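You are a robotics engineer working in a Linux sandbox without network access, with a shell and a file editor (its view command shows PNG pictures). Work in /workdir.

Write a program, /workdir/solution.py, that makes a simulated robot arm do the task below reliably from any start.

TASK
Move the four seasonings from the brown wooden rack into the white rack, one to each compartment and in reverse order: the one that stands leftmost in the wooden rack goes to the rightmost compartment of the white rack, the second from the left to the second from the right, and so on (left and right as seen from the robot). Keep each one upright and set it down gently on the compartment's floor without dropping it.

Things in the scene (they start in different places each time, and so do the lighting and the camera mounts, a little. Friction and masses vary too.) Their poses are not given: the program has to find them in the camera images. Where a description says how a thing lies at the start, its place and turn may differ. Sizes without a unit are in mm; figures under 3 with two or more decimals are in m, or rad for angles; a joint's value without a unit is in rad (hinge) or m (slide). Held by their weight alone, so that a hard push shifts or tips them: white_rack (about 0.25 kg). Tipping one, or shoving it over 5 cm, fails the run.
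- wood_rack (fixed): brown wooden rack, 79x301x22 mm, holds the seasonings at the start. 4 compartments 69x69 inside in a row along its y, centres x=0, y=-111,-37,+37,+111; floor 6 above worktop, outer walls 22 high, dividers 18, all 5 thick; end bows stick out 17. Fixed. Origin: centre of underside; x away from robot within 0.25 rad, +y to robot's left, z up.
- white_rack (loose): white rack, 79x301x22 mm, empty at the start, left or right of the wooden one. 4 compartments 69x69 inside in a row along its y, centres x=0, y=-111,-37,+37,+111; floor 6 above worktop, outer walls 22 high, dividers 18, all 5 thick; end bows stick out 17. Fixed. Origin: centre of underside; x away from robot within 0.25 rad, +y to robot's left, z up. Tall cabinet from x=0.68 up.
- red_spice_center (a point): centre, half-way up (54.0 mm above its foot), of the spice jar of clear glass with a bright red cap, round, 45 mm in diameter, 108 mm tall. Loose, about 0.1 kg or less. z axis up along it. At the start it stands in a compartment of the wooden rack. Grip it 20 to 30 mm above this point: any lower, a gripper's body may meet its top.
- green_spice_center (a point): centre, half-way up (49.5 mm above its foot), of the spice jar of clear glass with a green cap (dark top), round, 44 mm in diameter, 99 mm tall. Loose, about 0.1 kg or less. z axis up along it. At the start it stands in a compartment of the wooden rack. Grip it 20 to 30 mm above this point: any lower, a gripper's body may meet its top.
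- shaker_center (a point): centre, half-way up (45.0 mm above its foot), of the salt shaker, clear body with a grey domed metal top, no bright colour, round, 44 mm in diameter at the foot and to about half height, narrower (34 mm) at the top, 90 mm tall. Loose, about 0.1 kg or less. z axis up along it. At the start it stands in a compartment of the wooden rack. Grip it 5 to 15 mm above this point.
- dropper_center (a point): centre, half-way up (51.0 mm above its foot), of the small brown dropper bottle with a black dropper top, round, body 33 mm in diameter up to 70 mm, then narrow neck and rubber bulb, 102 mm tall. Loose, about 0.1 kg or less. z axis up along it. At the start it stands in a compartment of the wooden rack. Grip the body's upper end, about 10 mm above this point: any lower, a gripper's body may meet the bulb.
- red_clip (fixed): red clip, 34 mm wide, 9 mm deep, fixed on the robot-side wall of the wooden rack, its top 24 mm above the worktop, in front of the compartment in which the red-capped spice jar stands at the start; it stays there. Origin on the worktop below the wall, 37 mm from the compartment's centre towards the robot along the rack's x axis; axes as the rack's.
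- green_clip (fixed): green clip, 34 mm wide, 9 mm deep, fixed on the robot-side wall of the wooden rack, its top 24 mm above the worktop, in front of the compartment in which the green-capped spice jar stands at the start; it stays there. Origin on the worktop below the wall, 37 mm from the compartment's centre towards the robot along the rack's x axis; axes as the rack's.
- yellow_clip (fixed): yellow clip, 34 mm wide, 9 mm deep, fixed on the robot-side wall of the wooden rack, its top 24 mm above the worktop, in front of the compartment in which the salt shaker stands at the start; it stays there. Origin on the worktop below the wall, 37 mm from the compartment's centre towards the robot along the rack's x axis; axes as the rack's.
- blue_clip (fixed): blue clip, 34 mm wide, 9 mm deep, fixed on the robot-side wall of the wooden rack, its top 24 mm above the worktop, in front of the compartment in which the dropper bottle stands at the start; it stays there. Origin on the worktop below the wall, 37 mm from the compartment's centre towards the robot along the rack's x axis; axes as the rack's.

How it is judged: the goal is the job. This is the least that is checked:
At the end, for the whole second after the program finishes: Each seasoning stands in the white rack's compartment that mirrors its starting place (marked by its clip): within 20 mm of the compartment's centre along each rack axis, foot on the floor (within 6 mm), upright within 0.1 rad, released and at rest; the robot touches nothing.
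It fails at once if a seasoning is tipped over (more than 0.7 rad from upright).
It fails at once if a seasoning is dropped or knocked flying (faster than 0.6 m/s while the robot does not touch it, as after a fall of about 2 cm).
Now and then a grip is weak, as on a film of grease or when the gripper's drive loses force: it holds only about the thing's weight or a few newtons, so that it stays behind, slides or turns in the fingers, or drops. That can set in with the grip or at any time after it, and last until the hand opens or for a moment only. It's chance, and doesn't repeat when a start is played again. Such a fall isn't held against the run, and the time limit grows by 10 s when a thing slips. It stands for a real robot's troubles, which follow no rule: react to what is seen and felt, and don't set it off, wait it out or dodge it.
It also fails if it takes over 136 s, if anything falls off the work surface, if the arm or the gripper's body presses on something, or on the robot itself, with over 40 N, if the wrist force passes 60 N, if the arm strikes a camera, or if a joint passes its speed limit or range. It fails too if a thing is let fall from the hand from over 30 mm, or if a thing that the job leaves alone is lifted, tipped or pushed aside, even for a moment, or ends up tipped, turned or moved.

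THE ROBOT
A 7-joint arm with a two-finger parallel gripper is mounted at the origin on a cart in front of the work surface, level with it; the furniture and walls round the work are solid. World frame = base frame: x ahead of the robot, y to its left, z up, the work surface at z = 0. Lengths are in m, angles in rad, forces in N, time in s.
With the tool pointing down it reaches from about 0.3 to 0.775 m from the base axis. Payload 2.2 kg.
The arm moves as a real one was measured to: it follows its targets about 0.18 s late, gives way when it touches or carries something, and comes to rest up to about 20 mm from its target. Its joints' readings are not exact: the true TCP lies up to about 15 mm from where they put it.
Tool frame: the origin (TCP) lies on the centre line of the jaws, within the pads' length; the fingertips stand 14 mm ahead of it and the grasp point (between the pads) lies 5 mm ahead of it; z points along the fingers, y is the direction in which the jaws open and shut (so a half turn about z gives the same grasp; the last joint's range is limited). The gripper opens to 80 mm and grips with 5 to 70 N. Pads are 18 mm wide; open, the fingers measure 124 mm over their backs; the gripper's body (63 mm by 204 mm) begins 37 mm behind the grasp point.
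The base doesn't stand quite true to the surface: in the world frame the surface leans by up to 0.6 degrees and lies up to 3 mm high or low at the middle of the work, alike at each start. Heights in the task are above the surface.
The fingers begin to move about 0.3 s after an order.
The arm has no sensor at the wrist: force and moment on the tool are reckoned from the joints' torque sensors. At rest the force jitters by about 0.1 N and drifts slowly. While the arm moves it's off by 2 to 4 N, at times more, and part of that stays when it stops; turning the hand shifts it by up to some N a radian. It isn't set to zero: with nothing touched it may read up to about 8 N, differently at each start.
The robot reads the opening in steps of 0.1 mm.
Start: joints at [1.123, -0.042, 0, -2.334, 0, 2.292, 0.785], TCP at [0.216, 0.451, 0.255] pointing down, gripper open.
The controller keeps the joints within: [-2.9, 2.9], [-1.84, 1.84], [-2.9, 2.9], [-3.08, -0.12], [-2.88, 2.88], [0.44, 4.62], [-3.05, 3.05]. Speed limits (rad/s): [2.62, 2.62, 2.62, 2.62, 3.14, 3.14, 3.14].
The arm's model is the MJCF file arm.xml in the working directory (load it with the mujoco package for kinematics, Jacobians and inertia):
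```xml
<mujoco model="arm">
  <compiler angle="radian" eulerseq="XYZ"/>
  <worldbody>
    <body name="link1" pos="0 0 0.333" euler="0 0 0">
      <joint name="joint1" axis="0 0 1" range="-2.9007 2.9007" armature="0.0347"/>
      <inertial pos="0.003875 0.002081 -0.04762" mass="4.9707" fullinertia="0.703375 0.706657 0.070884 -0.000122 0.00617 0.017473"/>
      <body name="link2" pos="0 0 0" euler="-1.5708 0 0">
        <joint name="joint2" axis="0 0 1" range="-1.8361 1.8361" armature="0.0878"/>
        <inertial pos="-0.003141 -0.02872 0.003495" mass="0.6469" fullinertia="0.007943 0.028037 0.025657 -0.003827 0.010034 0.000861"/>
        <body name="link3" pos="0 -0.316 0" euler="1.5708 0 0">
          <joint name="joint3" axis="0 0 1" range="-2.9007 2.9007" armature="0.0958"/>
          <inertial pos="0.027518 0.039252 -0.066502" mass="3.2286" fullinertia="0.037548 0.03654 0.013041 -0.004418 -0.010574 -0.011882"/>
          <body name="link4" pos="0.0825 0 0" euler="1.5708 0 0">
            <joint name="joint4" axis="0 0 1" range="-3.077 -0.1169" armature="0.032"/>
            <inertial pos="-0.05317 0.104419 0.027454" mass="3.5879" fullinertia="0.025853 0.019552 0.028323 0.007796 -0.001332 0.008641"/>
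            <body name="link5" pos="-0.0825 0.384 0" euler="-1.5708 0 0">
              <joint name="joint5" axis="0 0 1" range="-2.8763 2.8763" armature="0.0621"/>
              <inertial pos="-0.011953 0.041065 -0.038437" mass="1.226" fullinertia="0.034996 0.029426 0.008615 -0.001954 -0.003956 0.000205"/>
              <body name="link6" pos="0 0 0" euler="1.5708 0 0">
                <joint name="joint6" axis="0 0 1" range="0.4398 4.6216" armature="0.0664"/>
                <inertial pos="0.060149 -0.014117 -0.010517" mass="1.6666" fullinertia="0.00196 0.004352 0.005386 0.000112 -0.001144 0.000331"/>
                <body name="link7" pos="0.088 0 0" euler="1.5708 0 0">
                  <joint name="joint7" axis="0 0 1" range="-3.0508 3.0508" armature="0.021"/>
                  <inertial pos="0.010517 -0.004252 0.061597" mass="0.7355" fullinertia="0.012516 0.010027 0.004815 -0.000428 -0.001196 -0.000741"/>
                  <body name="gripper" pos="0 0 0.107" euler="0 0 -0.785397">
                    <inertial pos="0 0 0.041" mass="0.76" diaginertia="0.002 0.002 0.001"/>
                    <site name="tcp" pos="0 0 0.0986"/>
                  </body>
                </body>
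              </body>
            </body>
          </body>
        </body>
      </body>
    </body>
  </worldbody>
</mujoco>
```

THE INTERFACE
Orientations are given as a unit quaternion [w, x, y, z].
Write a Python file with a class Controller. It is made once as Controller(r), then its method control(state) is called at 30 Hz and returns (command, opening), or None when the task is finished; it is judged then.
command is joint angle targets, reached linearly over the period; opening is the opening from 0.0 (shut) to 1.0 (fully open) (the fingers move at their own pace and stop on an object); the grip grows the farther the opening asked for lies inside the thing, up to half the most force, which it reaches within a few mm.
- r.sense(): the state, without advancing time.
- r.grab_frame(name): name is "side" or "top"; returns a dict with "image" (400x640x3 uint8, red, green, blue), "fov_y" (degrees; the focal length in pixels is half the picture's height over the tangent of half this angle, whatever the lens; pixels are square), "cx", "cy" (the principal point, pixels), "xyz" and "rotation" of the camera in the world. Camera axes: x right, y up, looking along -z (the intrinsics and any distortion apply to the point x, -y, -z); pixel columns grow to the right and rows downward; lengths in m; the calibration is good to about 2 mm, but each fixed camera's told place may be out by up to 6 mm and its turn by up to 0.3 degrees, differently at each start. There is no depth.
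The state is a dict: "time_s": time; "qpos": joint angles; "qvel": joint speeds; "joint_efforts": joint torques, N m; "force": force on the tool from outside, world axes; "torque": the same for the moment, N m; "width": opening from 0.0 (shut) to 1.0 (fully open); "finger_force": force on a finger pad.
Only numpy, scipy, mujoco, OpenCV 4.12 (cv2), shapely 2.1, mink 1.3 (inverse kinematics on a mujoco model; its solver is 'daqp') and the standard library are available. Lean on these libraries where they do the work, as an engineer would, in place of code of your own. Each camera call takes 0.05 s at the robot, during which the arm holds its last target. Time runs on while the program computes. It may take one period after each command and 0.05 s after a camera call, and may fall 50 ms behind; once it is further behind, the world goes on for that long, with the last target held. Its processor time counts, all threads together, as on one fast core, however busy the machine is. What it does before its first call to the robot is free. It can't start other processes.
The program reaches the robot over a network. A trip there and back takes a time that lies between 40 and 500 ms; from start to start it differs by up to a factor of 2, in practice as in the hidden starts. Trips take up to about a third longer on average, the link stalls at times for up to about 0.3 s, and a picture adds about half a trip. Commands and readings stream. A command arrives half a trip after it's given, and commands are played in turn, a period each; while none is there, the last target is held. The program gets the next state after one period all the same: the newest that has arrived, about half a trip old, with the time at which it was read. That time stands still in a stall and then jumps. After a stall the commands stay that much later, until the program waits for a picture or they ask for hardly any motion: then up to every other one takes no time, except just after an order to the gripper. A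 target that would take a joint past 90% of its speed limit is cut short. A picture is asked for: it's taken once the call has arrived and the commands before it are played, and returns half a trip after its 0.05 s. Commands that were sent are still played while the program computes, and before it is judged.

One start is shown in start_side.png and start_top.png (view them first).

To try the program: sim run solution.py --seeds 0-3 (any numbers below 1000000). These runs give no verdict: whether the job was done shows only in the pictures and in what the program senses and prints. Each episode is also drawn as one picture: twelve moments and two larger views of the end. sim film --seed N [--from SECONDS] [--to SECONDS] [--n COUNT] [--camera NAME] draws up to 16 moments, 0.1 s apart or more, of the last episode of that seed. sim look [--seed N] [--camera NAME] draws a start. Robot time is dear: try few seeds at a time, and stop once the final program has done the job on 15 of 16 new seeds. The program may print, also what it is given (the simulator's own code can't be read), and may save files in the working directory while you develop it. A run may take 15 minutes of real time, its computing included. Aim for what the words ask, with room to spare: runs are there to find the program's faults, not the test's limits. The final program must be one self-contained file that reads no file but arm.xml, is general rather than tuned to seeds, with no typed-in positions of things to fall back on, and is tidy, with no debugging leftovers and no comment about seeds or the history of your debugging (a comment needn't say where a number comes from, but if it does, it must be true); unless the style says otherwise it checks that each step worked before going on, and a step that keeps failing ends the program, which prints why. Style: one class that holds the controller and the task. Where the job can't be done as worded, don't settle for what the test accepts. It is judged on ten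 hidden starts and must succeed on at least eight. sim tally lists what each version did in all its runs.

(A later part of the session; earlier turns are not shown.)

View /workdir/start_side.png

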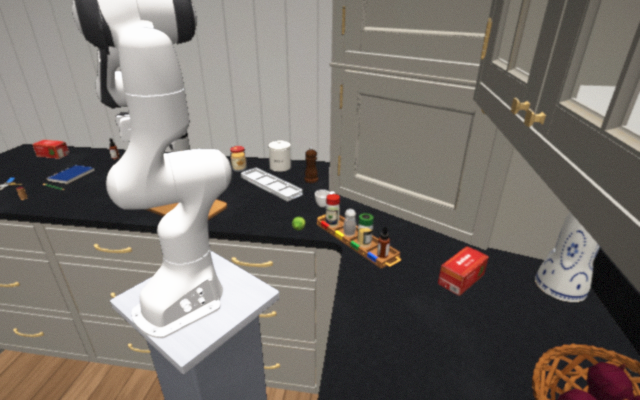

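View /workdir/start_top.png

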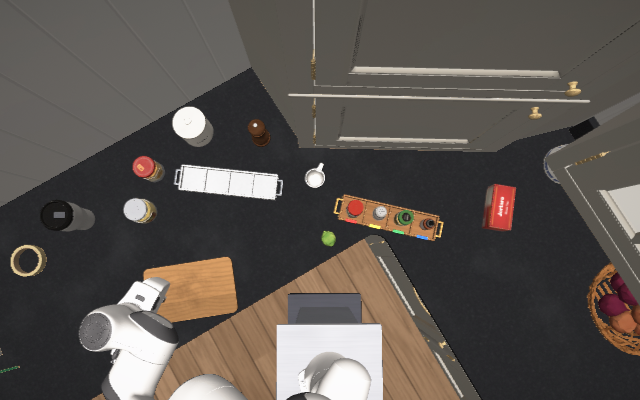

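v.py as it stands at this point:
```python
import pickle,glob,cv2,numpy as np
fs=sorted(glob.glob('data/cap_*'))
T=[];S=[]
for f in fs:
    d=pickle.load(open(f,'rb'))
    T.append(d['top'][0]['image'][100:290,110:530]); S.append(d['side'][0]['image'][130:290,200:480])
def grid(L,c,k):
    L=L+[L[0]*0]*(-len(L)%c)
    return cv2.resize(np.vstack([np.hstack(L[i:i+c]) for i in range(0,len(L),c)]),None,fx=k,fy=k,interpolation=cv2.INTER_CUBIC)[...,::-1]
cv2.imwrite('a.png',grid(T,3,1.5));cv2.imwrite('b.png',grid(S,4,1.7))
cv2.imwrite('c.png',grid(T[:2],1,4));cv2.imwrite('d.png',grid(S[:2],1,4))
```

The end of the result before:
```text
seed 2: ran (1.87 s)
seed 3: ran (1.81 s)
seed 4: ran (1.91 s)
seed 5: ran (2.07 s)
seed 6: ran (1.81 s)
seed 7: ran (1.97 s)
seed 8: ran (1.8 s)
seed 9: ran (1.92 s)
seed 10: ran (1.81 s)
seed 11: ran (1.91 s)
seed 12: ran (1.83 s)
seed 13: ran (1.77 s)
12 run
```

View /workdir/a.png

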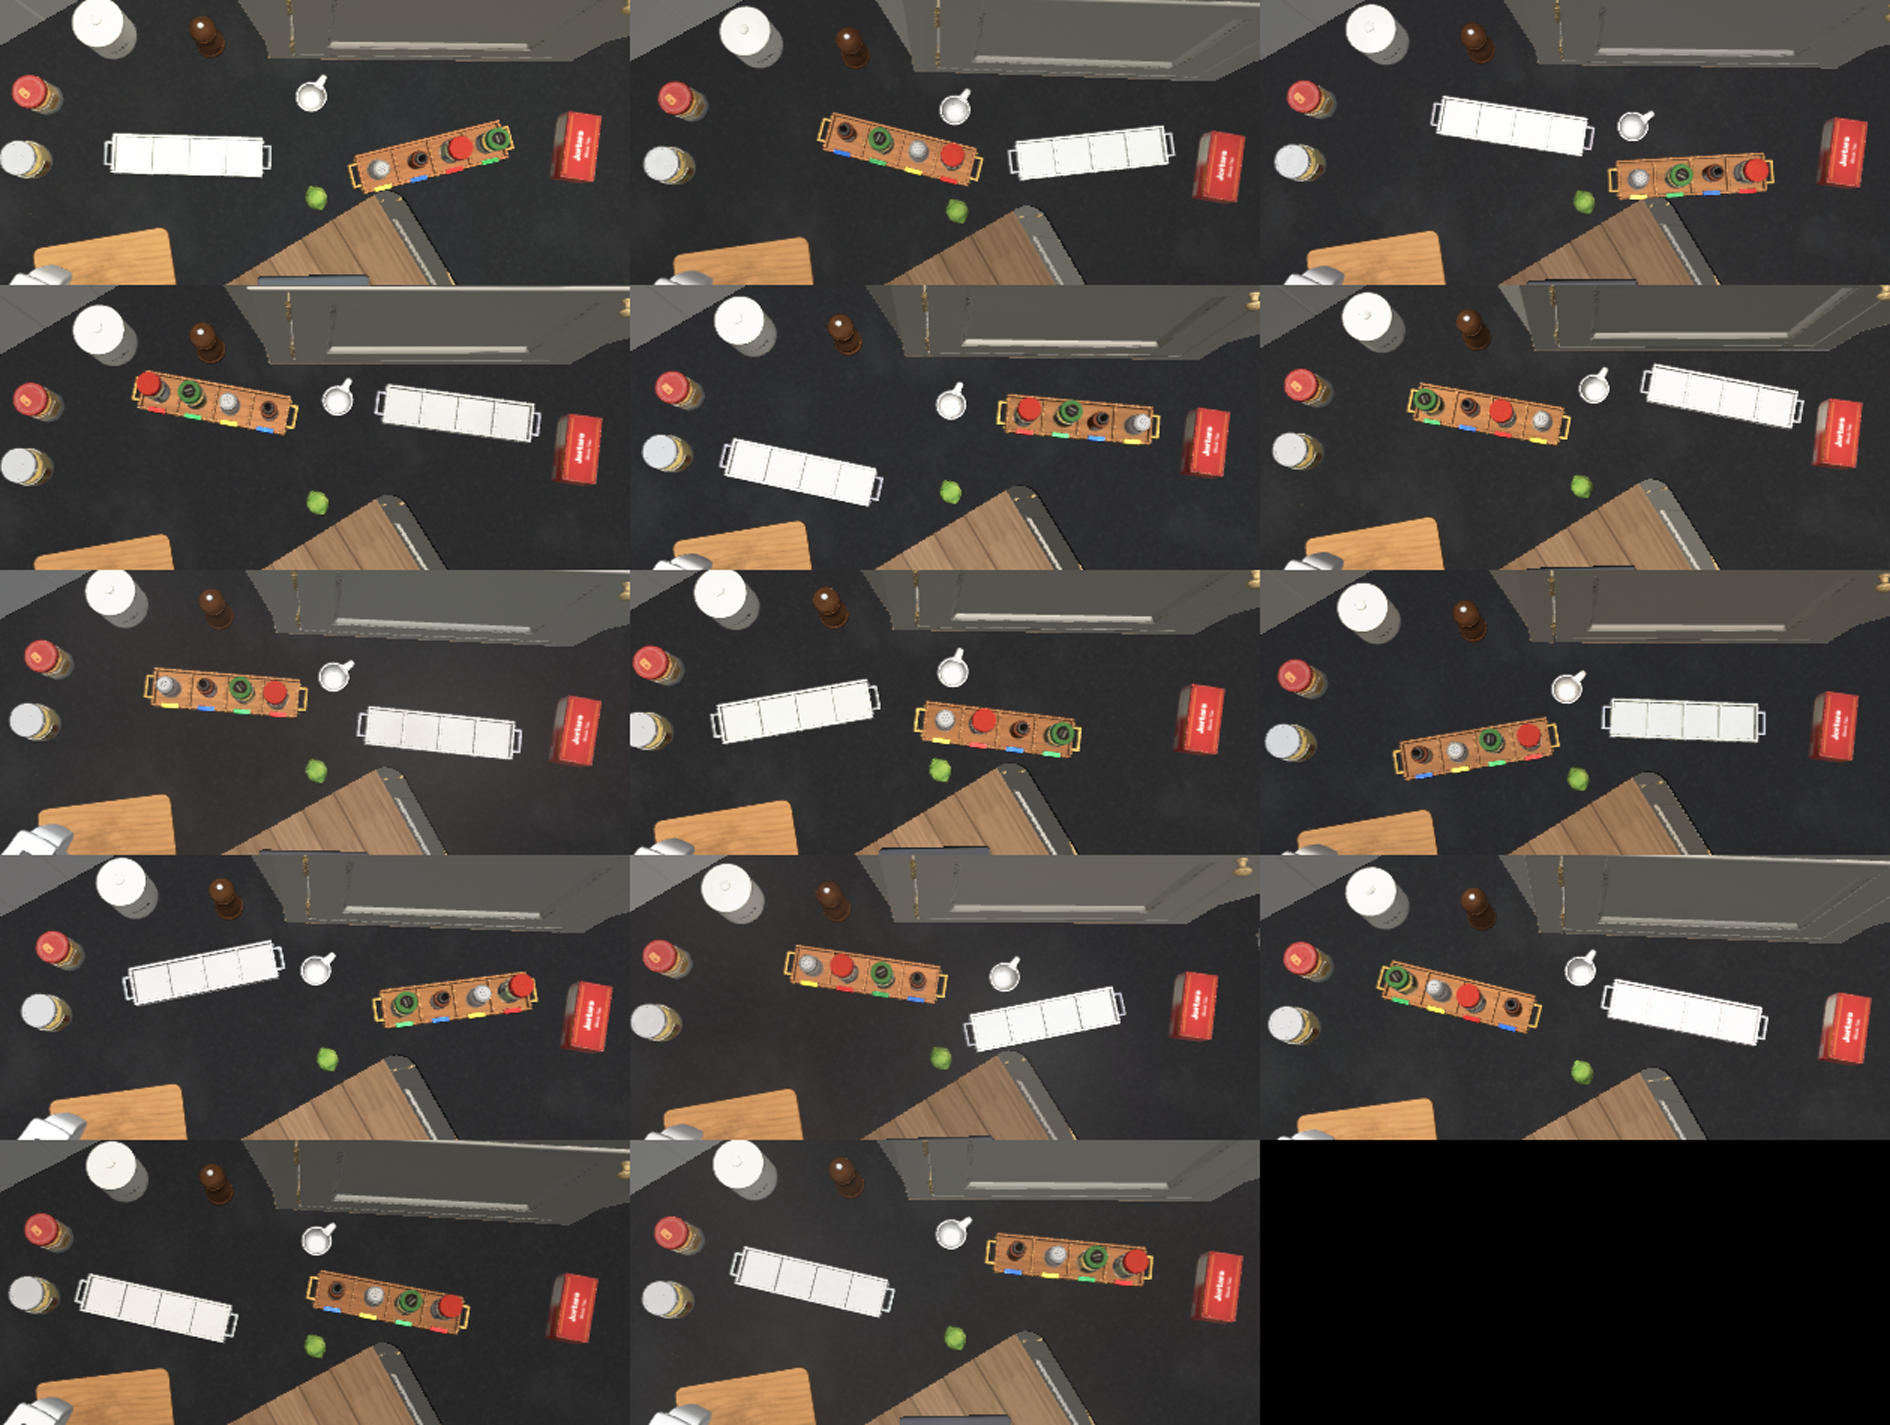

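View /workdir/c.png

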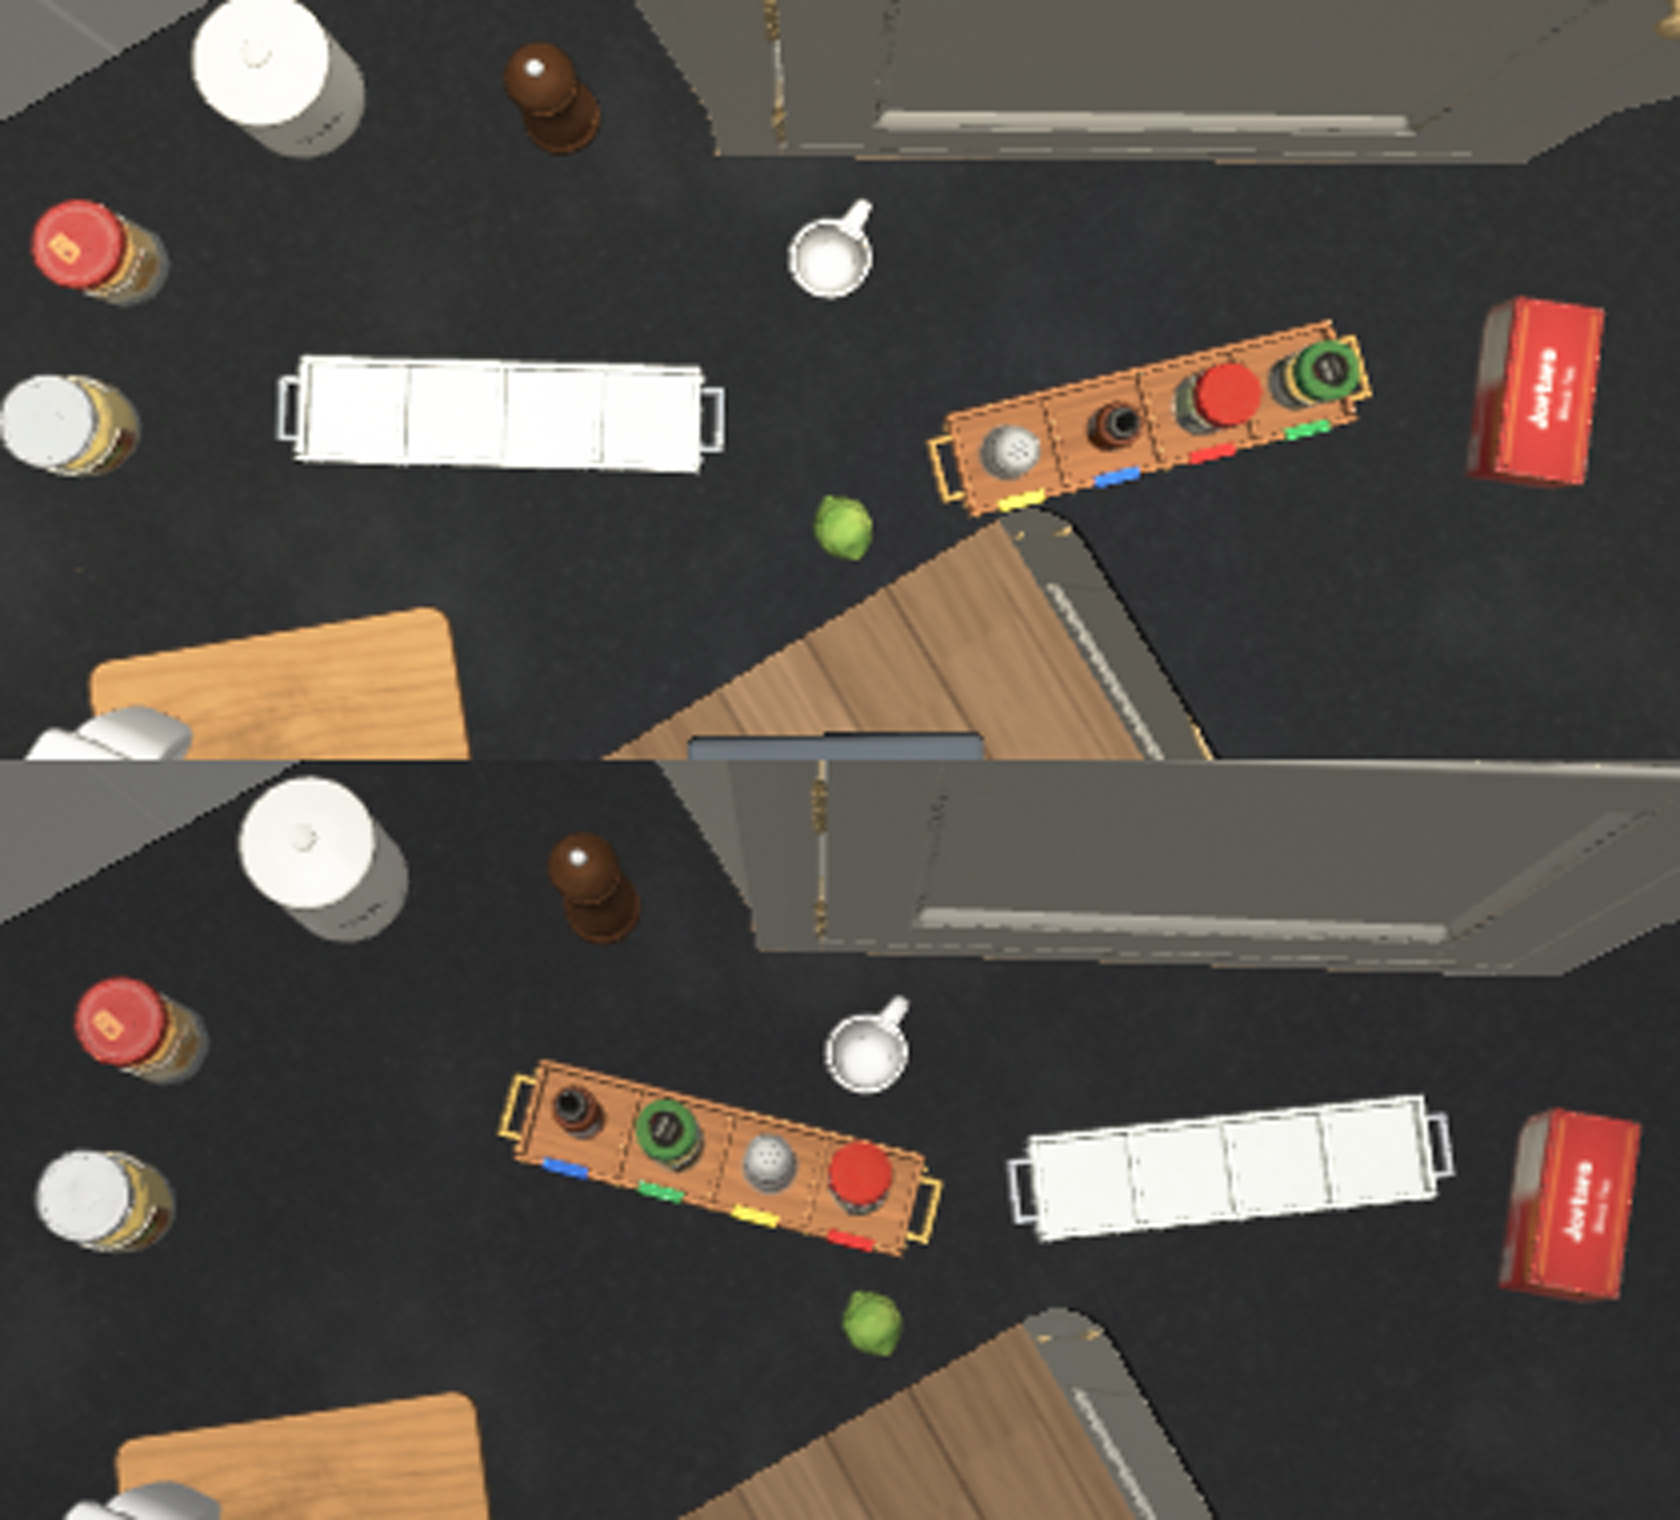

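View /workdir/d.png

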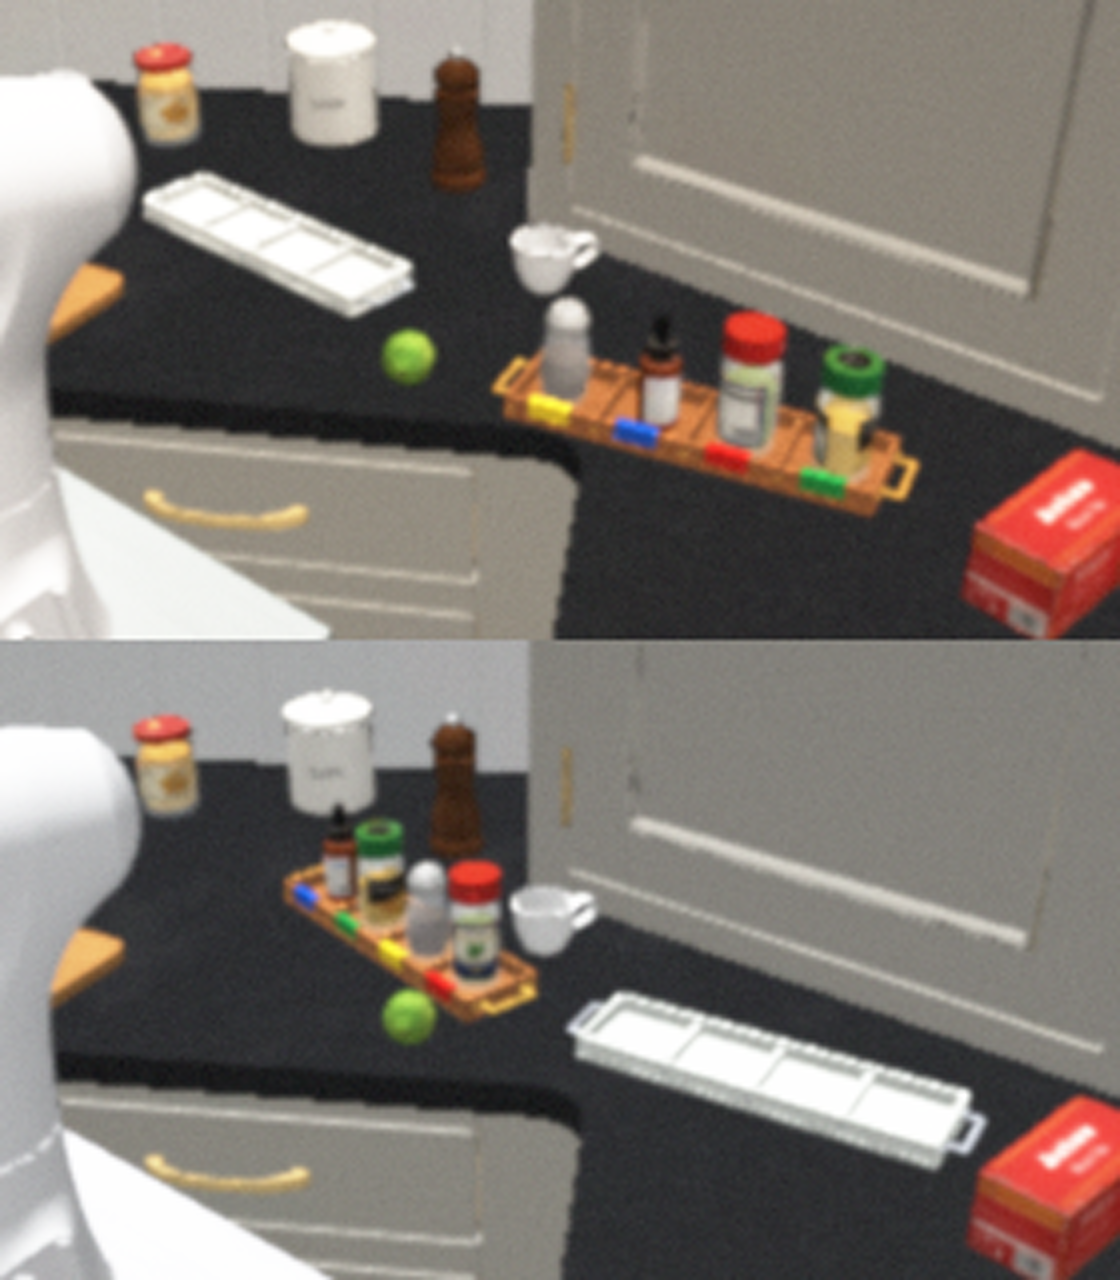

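```bash
cd /workdir; cat > lib.py <<'E'
import pickle,glob,cv2,numpy as np
from scipy.spatial.transform import Rotation as Rot
def cam(f):
    R=Rot.from_quat(f['rotation'],scalar_first=True).as_matrix()@np.diag([1,-1,-1.])
    return R,f['xyz'],200/np.tan(np.radians(f['fov_y'])/2),np.array([f['cx'],f['cy']])
def proj(f,P):
    R,t,fl,c=cam(f); p=(np.asarray(P)-t)@R
    return p[...,:2]/p[...,2:]*fl+c
def back(f,uv,z):
    R,t,fl,c=cam(f); uv=np.asarray(uv,float)
    d=np.concatenate([(uv-c)/fl,np.ones(uv.shape[:-1]+(1,))],-1)@R.T
    return t+d*((z-t[2])/d[...,2:])
def rect(f,z,x0=.25,x1=.8,y0=-.55,y1=.55,s=.001):
    X,Y=np.meshgrid(np.arange(x1,x0,-s),np.arange(y1,y0,-s),indexing='ij')
    uv=proj(f,np.dstack([X,Y,X*0+z])).astype('f4')
    return cv2.remap(f['image'],uv[...,0],uv[...,1],cv2.INTER_LINEAR)
def grid(L,c,k=1):
    L=L+[L[0]*0]*(-len(L)%c)
    return cv2.resize(np.vstack([np.hstack(L[i:i+c]) for i in range(0,len(L),c)]),None,fx=k,fy=k,interpolation=cv2.INTER_CUBIC)[...,::-1]
E
cat > v.py <<'E'
from lib import *
L=[]
for fn in sorted(glob.glob('data/cap_*')):
    d=pickle.load(open(fn,'rb')); f=d['top'][0]
    im=rect(f,.022); L.append(im)
    hsv=cv2.cvtColor(im,cv2.COLOR_RGB2HSV)
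    out=[]
    for nm,m in (('w',im.min(2)>140),('b',hsv[...,2]>100)):
        m=cv2.morphologyEx(m.astype('u1'),cv2.MORPH_CLOSE,np.ones((5,5)))
        for c in cv2.findContours(m,cv2.RETR_EXTERNAL,cv2.CHAIN_APPROX_NONE)[0]:
            mm=np.zeros_like(m);cv2.drawContours(mm,[c],0,1,-1)
            if not 15000<mm.sum()<35000: continue
            (u,v),(a,b),an=cv2.minAreaRect(c)
            if 70<min(a,b)<100 and nm=='b': out.append((round(.8-v/1000,3),round(.55-u/1000,3),round(min(a,b),1),round(max(a,b),1)))
    print(out,f['xyz'].round(3))
cv2.imwrite('a.png',grid([L[0],np.max(L,0)],1,1.3))
E
python v.py
```

View /workdir/a.png

```text
[(0.496, 0.263, 83.3, 338.1), (0.482, -0.225, 84.2, 335.1)] [0.388 0.014 1.37 ]
[(0.531, -0.269, 82.2, 335.5), (0.537, 0.116, 83.3, 338.1)] [0.388 0.025 1.375]
[(0.568, 0.14, 83.4, 337.8)] [0.389 0.006 1.394]
[(0.576, -0.283, 83.3, 334.2), (0.613, 0.205, 83.7, 337.3)] [0.39  0.013 1.367]
[(0.457, 0.305, 82.5, 337.4), (0.553, -0.265, 83.7, 335.9)] [0.363 0.012 1.398]
[(0.569, 0.189, 83.8, 339.5), (0.591, -0.292, 84.9, 336.2)] [0.374 0.006 1.399]
[(0.493, -0.25, 84.0, 336.4), (0.566, 0.188, 84.0, 337.8)] [ 0.371 -0.006  1.395]
[(0.488, -0.118, 83.5, 336.9), (0.53, 0.285, 83.7, 337.5)] [0.389 0.024 1.366]
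[(0.476, 0.201, 83.5, 338.7), (0.523, -0.223, 82.9, 335.4)] [0.363 0.019 1.389]
[(0.539, -0.257, 83.8, 337.1), (0.592, 0.259, 85.3, 338.8)] [0.36  0.007 1.396]
[(0.484, -0.212, 82.4, 334.3), (0.586, 0.153, 83.5, 338.3)] [0.377 0.008 1.4  ]
[(0.3, 0.416, 98.0, 269.0), (0.525, -0.204, 83.9, 335.9), (0.551, 0.249, 83.4, 337.5)] [0.365 0.011 1.368]
[(0.48, 0.332, 82.0, 338.1), (0.503, -0.142, 82.8, 336.4)] [0.37  0.004 1.399]
[(0.538, 0.291, 82.8, 339.7), (0.572, -0.229, 83.7, 336.8)] [ 0.389 -0.003  1.376]
```

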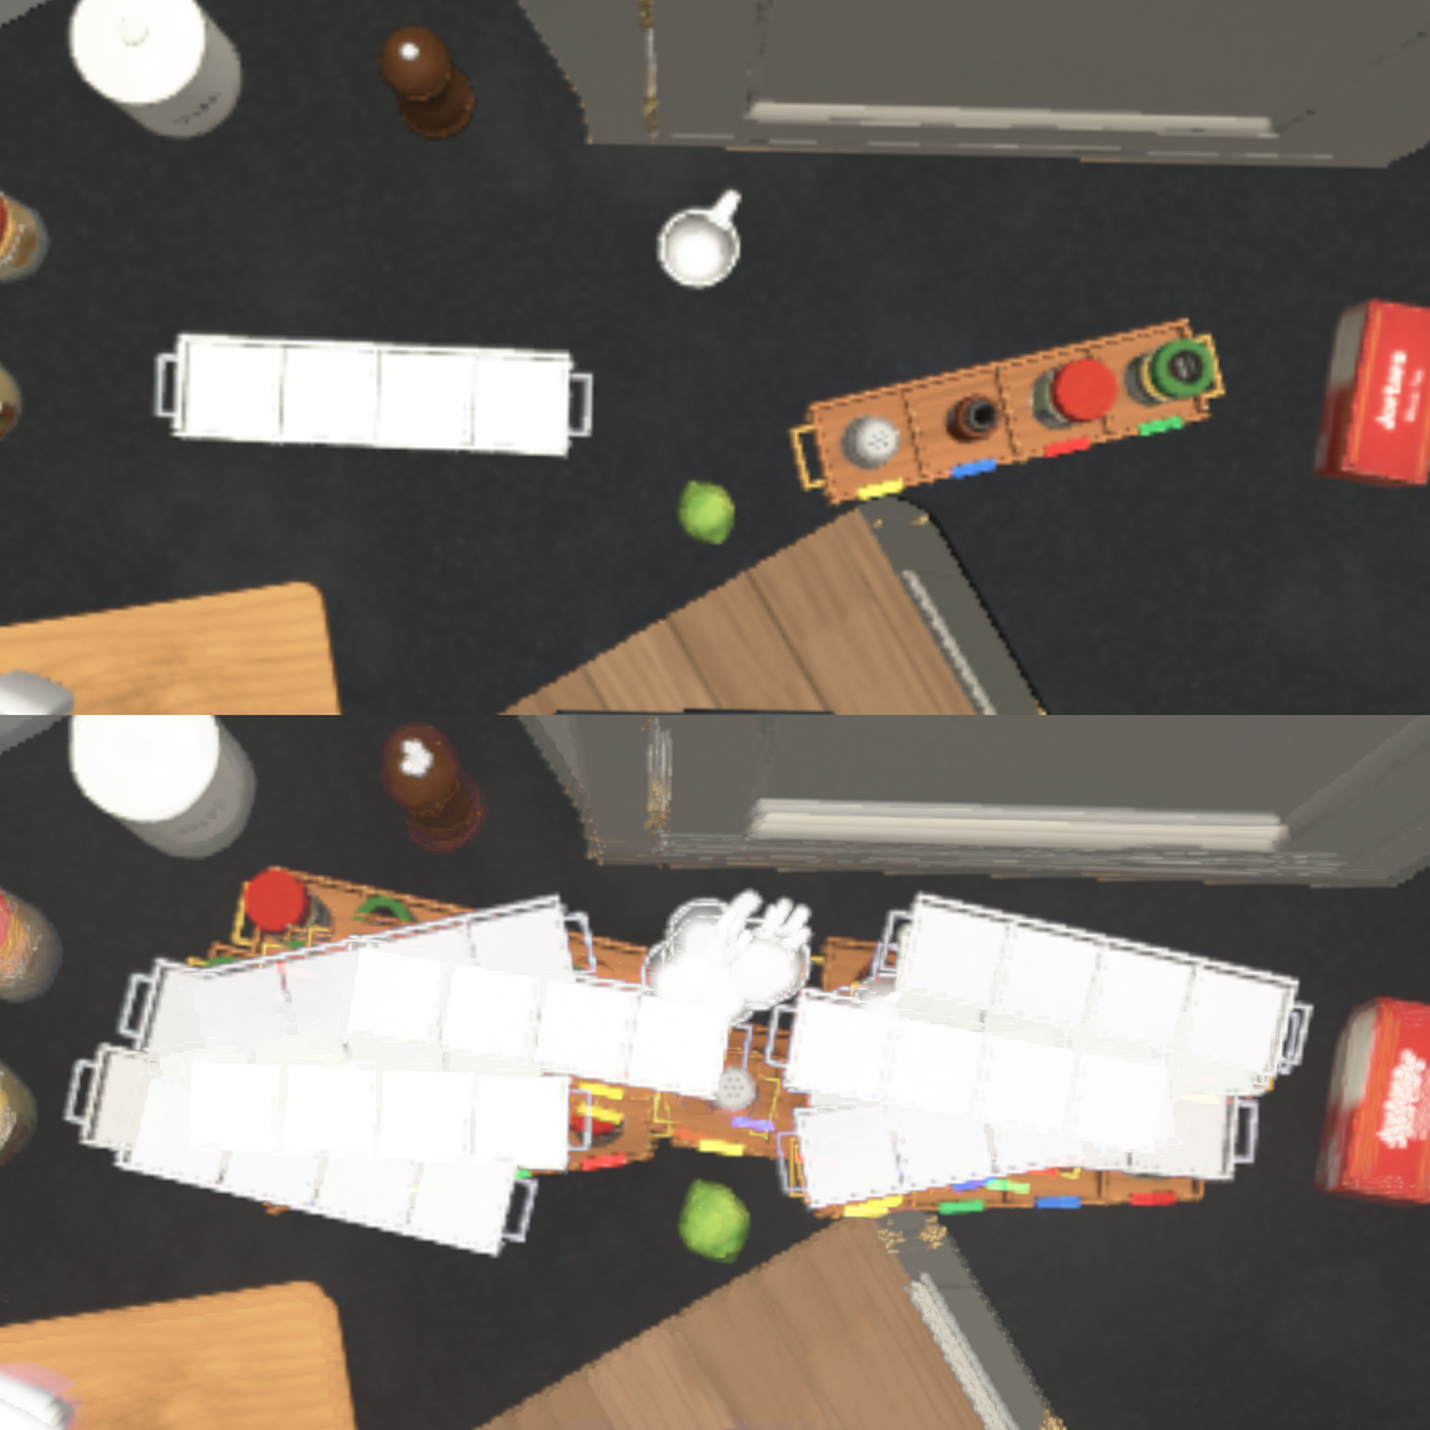

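```bash
cd /workdir; cat > exp1.py <<'E'
import numpy as np, pickle, time, mujoco
from scipy.spatial.transform import Rotation as Rot
class Controller:
    def __init__(s,r):
        s.r=r; s.m=mujoco.MjModel.from_xml_path('arm.xml'); s.d=mujoco.MjData(s.m); s.g=None; s.log=[]; s.pics=[]; s.op=1.
    def fk(s,q):
        s.d.qpos[:]=q; mujoco.mj_kinematics(s.m,s.d); mujoco.mj_comPos(s.m,s.d)
        return s.d.site_xpos[0].copy(), s.d.site_xmat[0].reshape(3,3).copy()
    def ik(s,p,yaw,q):
        R=Rot.from_euler('z',yaw).as_matrix()@np.diag([1,-1,-1.]); q=q.copy(); J=np.zeros((6,7))
        for _ in range(4):
            a,B=s.fk(q); mujoco.mj_jacSite(s.m,s.d,J[:3],J[3:],0)
            e=np.r_[p-a,Rot.from_matrix(R@B.T).as_rotvec()]
            i=[0,1,3,4,5,6]; q[i]+=np.linalg.solve(J[:,i],e)
        return q
    def go(s,p,T):
        p=np.array(p); a=s.p.copy(); n=int(T*30)
        for k in range(1,n+1):
            u=k/n; u=u**3*(10-15*u+6*u*u); s.p=a+(p-a)*u; s.q=s.ik(s.p[:3],s.p[3],s.q); yield
    def wait(s,T):
        for _ in range(int(T*30)): yield
    def pic(s):
        s.pics.append(dict(top=s.r.grab_frame('top'),side=s.r.grab_frame('side'),st=s.r.sense(),p=s.p.copy()))
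    def run(s):
        s.q=s.st['qpos'].copy(); p,R=s.fk(s.q); s.p=np.r_[p,np.arctan2(R[1,0],R[0,0])]; print(s.p)
        s.pic()
        h=np.pi/2
        for p,T in [((.45,.3,.2,0),2),((.52,.3,.16,h),2),((.52,.1,.16,h),1.5),((.52,-.1,.16,h),1.5),((.52,-.35,.16,h),1.5),((.58,-.35,.16,0),2),((.58,-.1,.16,0),1.5),((.58,.15,.16,0),1.5),((.58,.35,.16,0),1.5),((.45,-.35,.16,0),3)]:
            yield from s.go(p,T); yield from s.wait(1.2); s.pic()
            print(p,((s.fk(s.st['qpos'])[0]-p[:3])*1e3).round(1),(s.st['qpos']-s.q).round(4),s.st['force'].round(1))
        for d in [(0,.02,0,0),(0,-.02,0,0),(.02,0,0,0),(-.02,0,0,0),(0,0,.02,0),(0,0,-.02,0)]:
            yield from s.go(s.p+d,1.5); yield from s.wait(.5)
    def control(s,st):
        s.st=st
        if s.g is None: s.g=s.run()
        try: next(s.g)
        except StopIteration:
            pickle.dump((s.log,s.pics),open('/workdir/data/e1_%d.pkl'%time.time_ns(),'wb')); return None
        s.log.append((st,s.q.copy(),s.p.copy(),s.fk(st['qpos'])[0]))
        return s.q,s.op
E
time sim run exp1.py --seeds 0-1; python -c "import matplotlib"; cat > v.py <<'E'
from lib import *
log,pics=pickle.load(open(sorted(glob.glob('data/e1_*'))[0],'rb'))
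cv2.imwrite('a.png',grid([p['top']['image'][80:330,130:510] for p in pics[1:10]],3,1.7))
cv2.imwrite('b.png',grid([p['side']['image'][40:300,160:480] for p in pics[1:10]],3,2))
E
python v.py
```

View /workdir/a.png

View /workdir/b.png

```text
seed 0: ran (47.08 s)
  peaks (forces smoothed over 0.04 s; joint_speed as a share of its limit): {'wrist_N': 2.22, 'joint_speed': 0.48}
  printed:
    [0.21626299 0.45024599 0.25237468 1.12298889]
    (0.45, 0.3, 0.2, 0) [-6.8 -3.7 -3.7] [ 0.0092 -0.0089 -0.0076 -0.0211  0.      0.0015 -0.019 ] [ 6.6 -3.4 -3.9]
    (0.52, 0.3, 0.16, 1.5707963267948966) [-8.2 -0.7 -3.1] [ 0.0137 -0.0099 -0.0076 -0.0233  0.0001  0.005   0.0245] [-2.1  1.9 -3.3]
    (0.52, 0.1, 0.16, 1.5707963267948966) [ 3.1  2.3 -8.1] [ 0.0113  0.0306 -0.0077  0.024   0.     -0.0113  0.0229] [-2.8  1.4 -2.3]
    (0.52, -0.1, 0.16, 1.5707963267948966) [-4.3  2.7 -8. ] [ 0.0116  0.0108 -0.0076 -0.0062  0.      0.0003  0.023 ] [-1.1  1.9 -3.1]
    (0.52, -0.35, 0.16, 1.5707963267948966) [-4.5  4.4 -4.5] [ 0.0096 -0.0109 -0.0075 -0.0339  0.0001  0.0309  0.0222] [-2.7  1.3 -2.5]
    (0.58, -0.35, 0.16, 0) [-5.5  1.8 -4.1] [ 0.0022 -0.0138 -0.0042 -0.038   0.0001  0.034  -0.0211] [ 7.1 -4.3 -2.4]
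    (0.58, -0.1, 0.16, 0) [ 3.7  1.5 -8. ] [ 0.0036  0.0283 -0.0001  0.0243  0.0001 -0.0114 -0.0178] [ 7.4 -2.7 -3.9]
    (0.58, 0.15, 0.16, 0) [-7.2  0.1 -3.3] [ 0.0032 -0.0109 -0.     -0.0275  0.0001  0.0156 -0.0174] [ 6.2 -3.4 -3.1]
    (0.58, 0.35, 0.16, 0) [-5.2 -1.  -4.9] [ 0.0036 -0.0104 -0.0008 -0.0341  0.0001  0.0326 -0.0181] [ 6.2 -3.3 -2.7]
    (0.45, -0.35, 0.16, 0) [-3.3  5.6 -3.5] [ 0.0167 -0.0115 -0.0118 -0.0327  0.0001  0.0329  0.0238] [ 6.7 -3.6 -2.4]
seed 1: ran (46.59 s)
  peaks (forces smoothed over 0.04 s; joint_speed as a share of its limit): {'wrist_N': 1.53, 'joint_speed': 0.48}
  printed:
    [0.21626492 0.45024593 0.25236768 1.12300381]
    (0.45, 0.3, 0.2, 0) [-6.8 -3.7 -3.7] [ 0.0091 -0.0089 -0.0076 -0.0211  0.      0.0015 -0.019 ] [-5.9 -1.5 -1.2]
    (0.52, 0.3, 0.16, 1.5707963267948966) [-8.2 -0.7 -3.1] [ 0.0137 -0.0099 -0.0076 -0.0233  0.0001  0.0051  0.0246] [ 0.3 -0.4 -0.4]
    (0.52, 0.1, 0.16, 1.5707963267948966) [ 3.   2.3 -8.1] [ 0.0113  0.0306 -0.0077  0.024   0.0001 -0.0113  0.0229] [ 1.2  0.1 -0.2]
    (0.52, -0.1, 0.16, 1.5707963267948966) [-4.3  2.9 -8. ] [ 0.0119  0.0108 -0.0076 -0.0062  0.0001  0.0003  0.0232] [ 1.8 -1.1 -1.4]
    (0.52, -0.35, 0.16, 1.5707963267948966) [-4.5  4.3 -4.5] [ 0.0094 -0.0108 -0.0075 -0.0338  0.0001  0.0309  0.0221] [ 1.3 -0.  -0.7]
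    (0.58, -0.35, 0.16, 0) [-5.4  1.9 -4.2] [ 0.0024 -0.0137 -0.0042 -0.038   0.0001  0.034  -0.021 ] [-5.7 -3.2 -0.2]
    (0.58, -0.1, 0.16, 0) [ 3.7  1.5 -8. ] [ 0.0035  0.0283 -0.0001  0.0243  0.0001 -0.0114 -0.0178] [-4.8 -2.5 -0.5]
    (0.58, 0.15, 0.16, 0) [-7.2  0.1 -3.3] [ 0.0031 -0.0108  0.     -0.0275  0.0001  0.0157 -0.018 ] [-5.7 -1.8 -0.3]
    (0.58, 0.35, 0.16, 0) [-4.7 -2.  -4.7] [ 0.0011 -0.0109  0.     -0.0347  0.0001  0.0326 -0.0193] [-5.4 -2.6 -1.5]
    (0.45, -0.35, 0.16, 0) [-3.4  5.5 -3.5] [ 0.0164 -0.0114 -0.0119 -0.0327  0.0001  0.0329  0.0237] [-6.6 -1.8 -0.9]
seed 0 drawn, picture: /workdir/pics/film_16_0.png
seed 1 drawn, picture: /workdir/pics/film_16_1.png
2 run

real	1m36.646s
user	0m0.051s
sys	0m0.017s
Traceback (most recent call last):
  File "<string>", line 1, in <module>
    import matplotlib
ModuleNotFoundError: No module named 'matplotlib'
```

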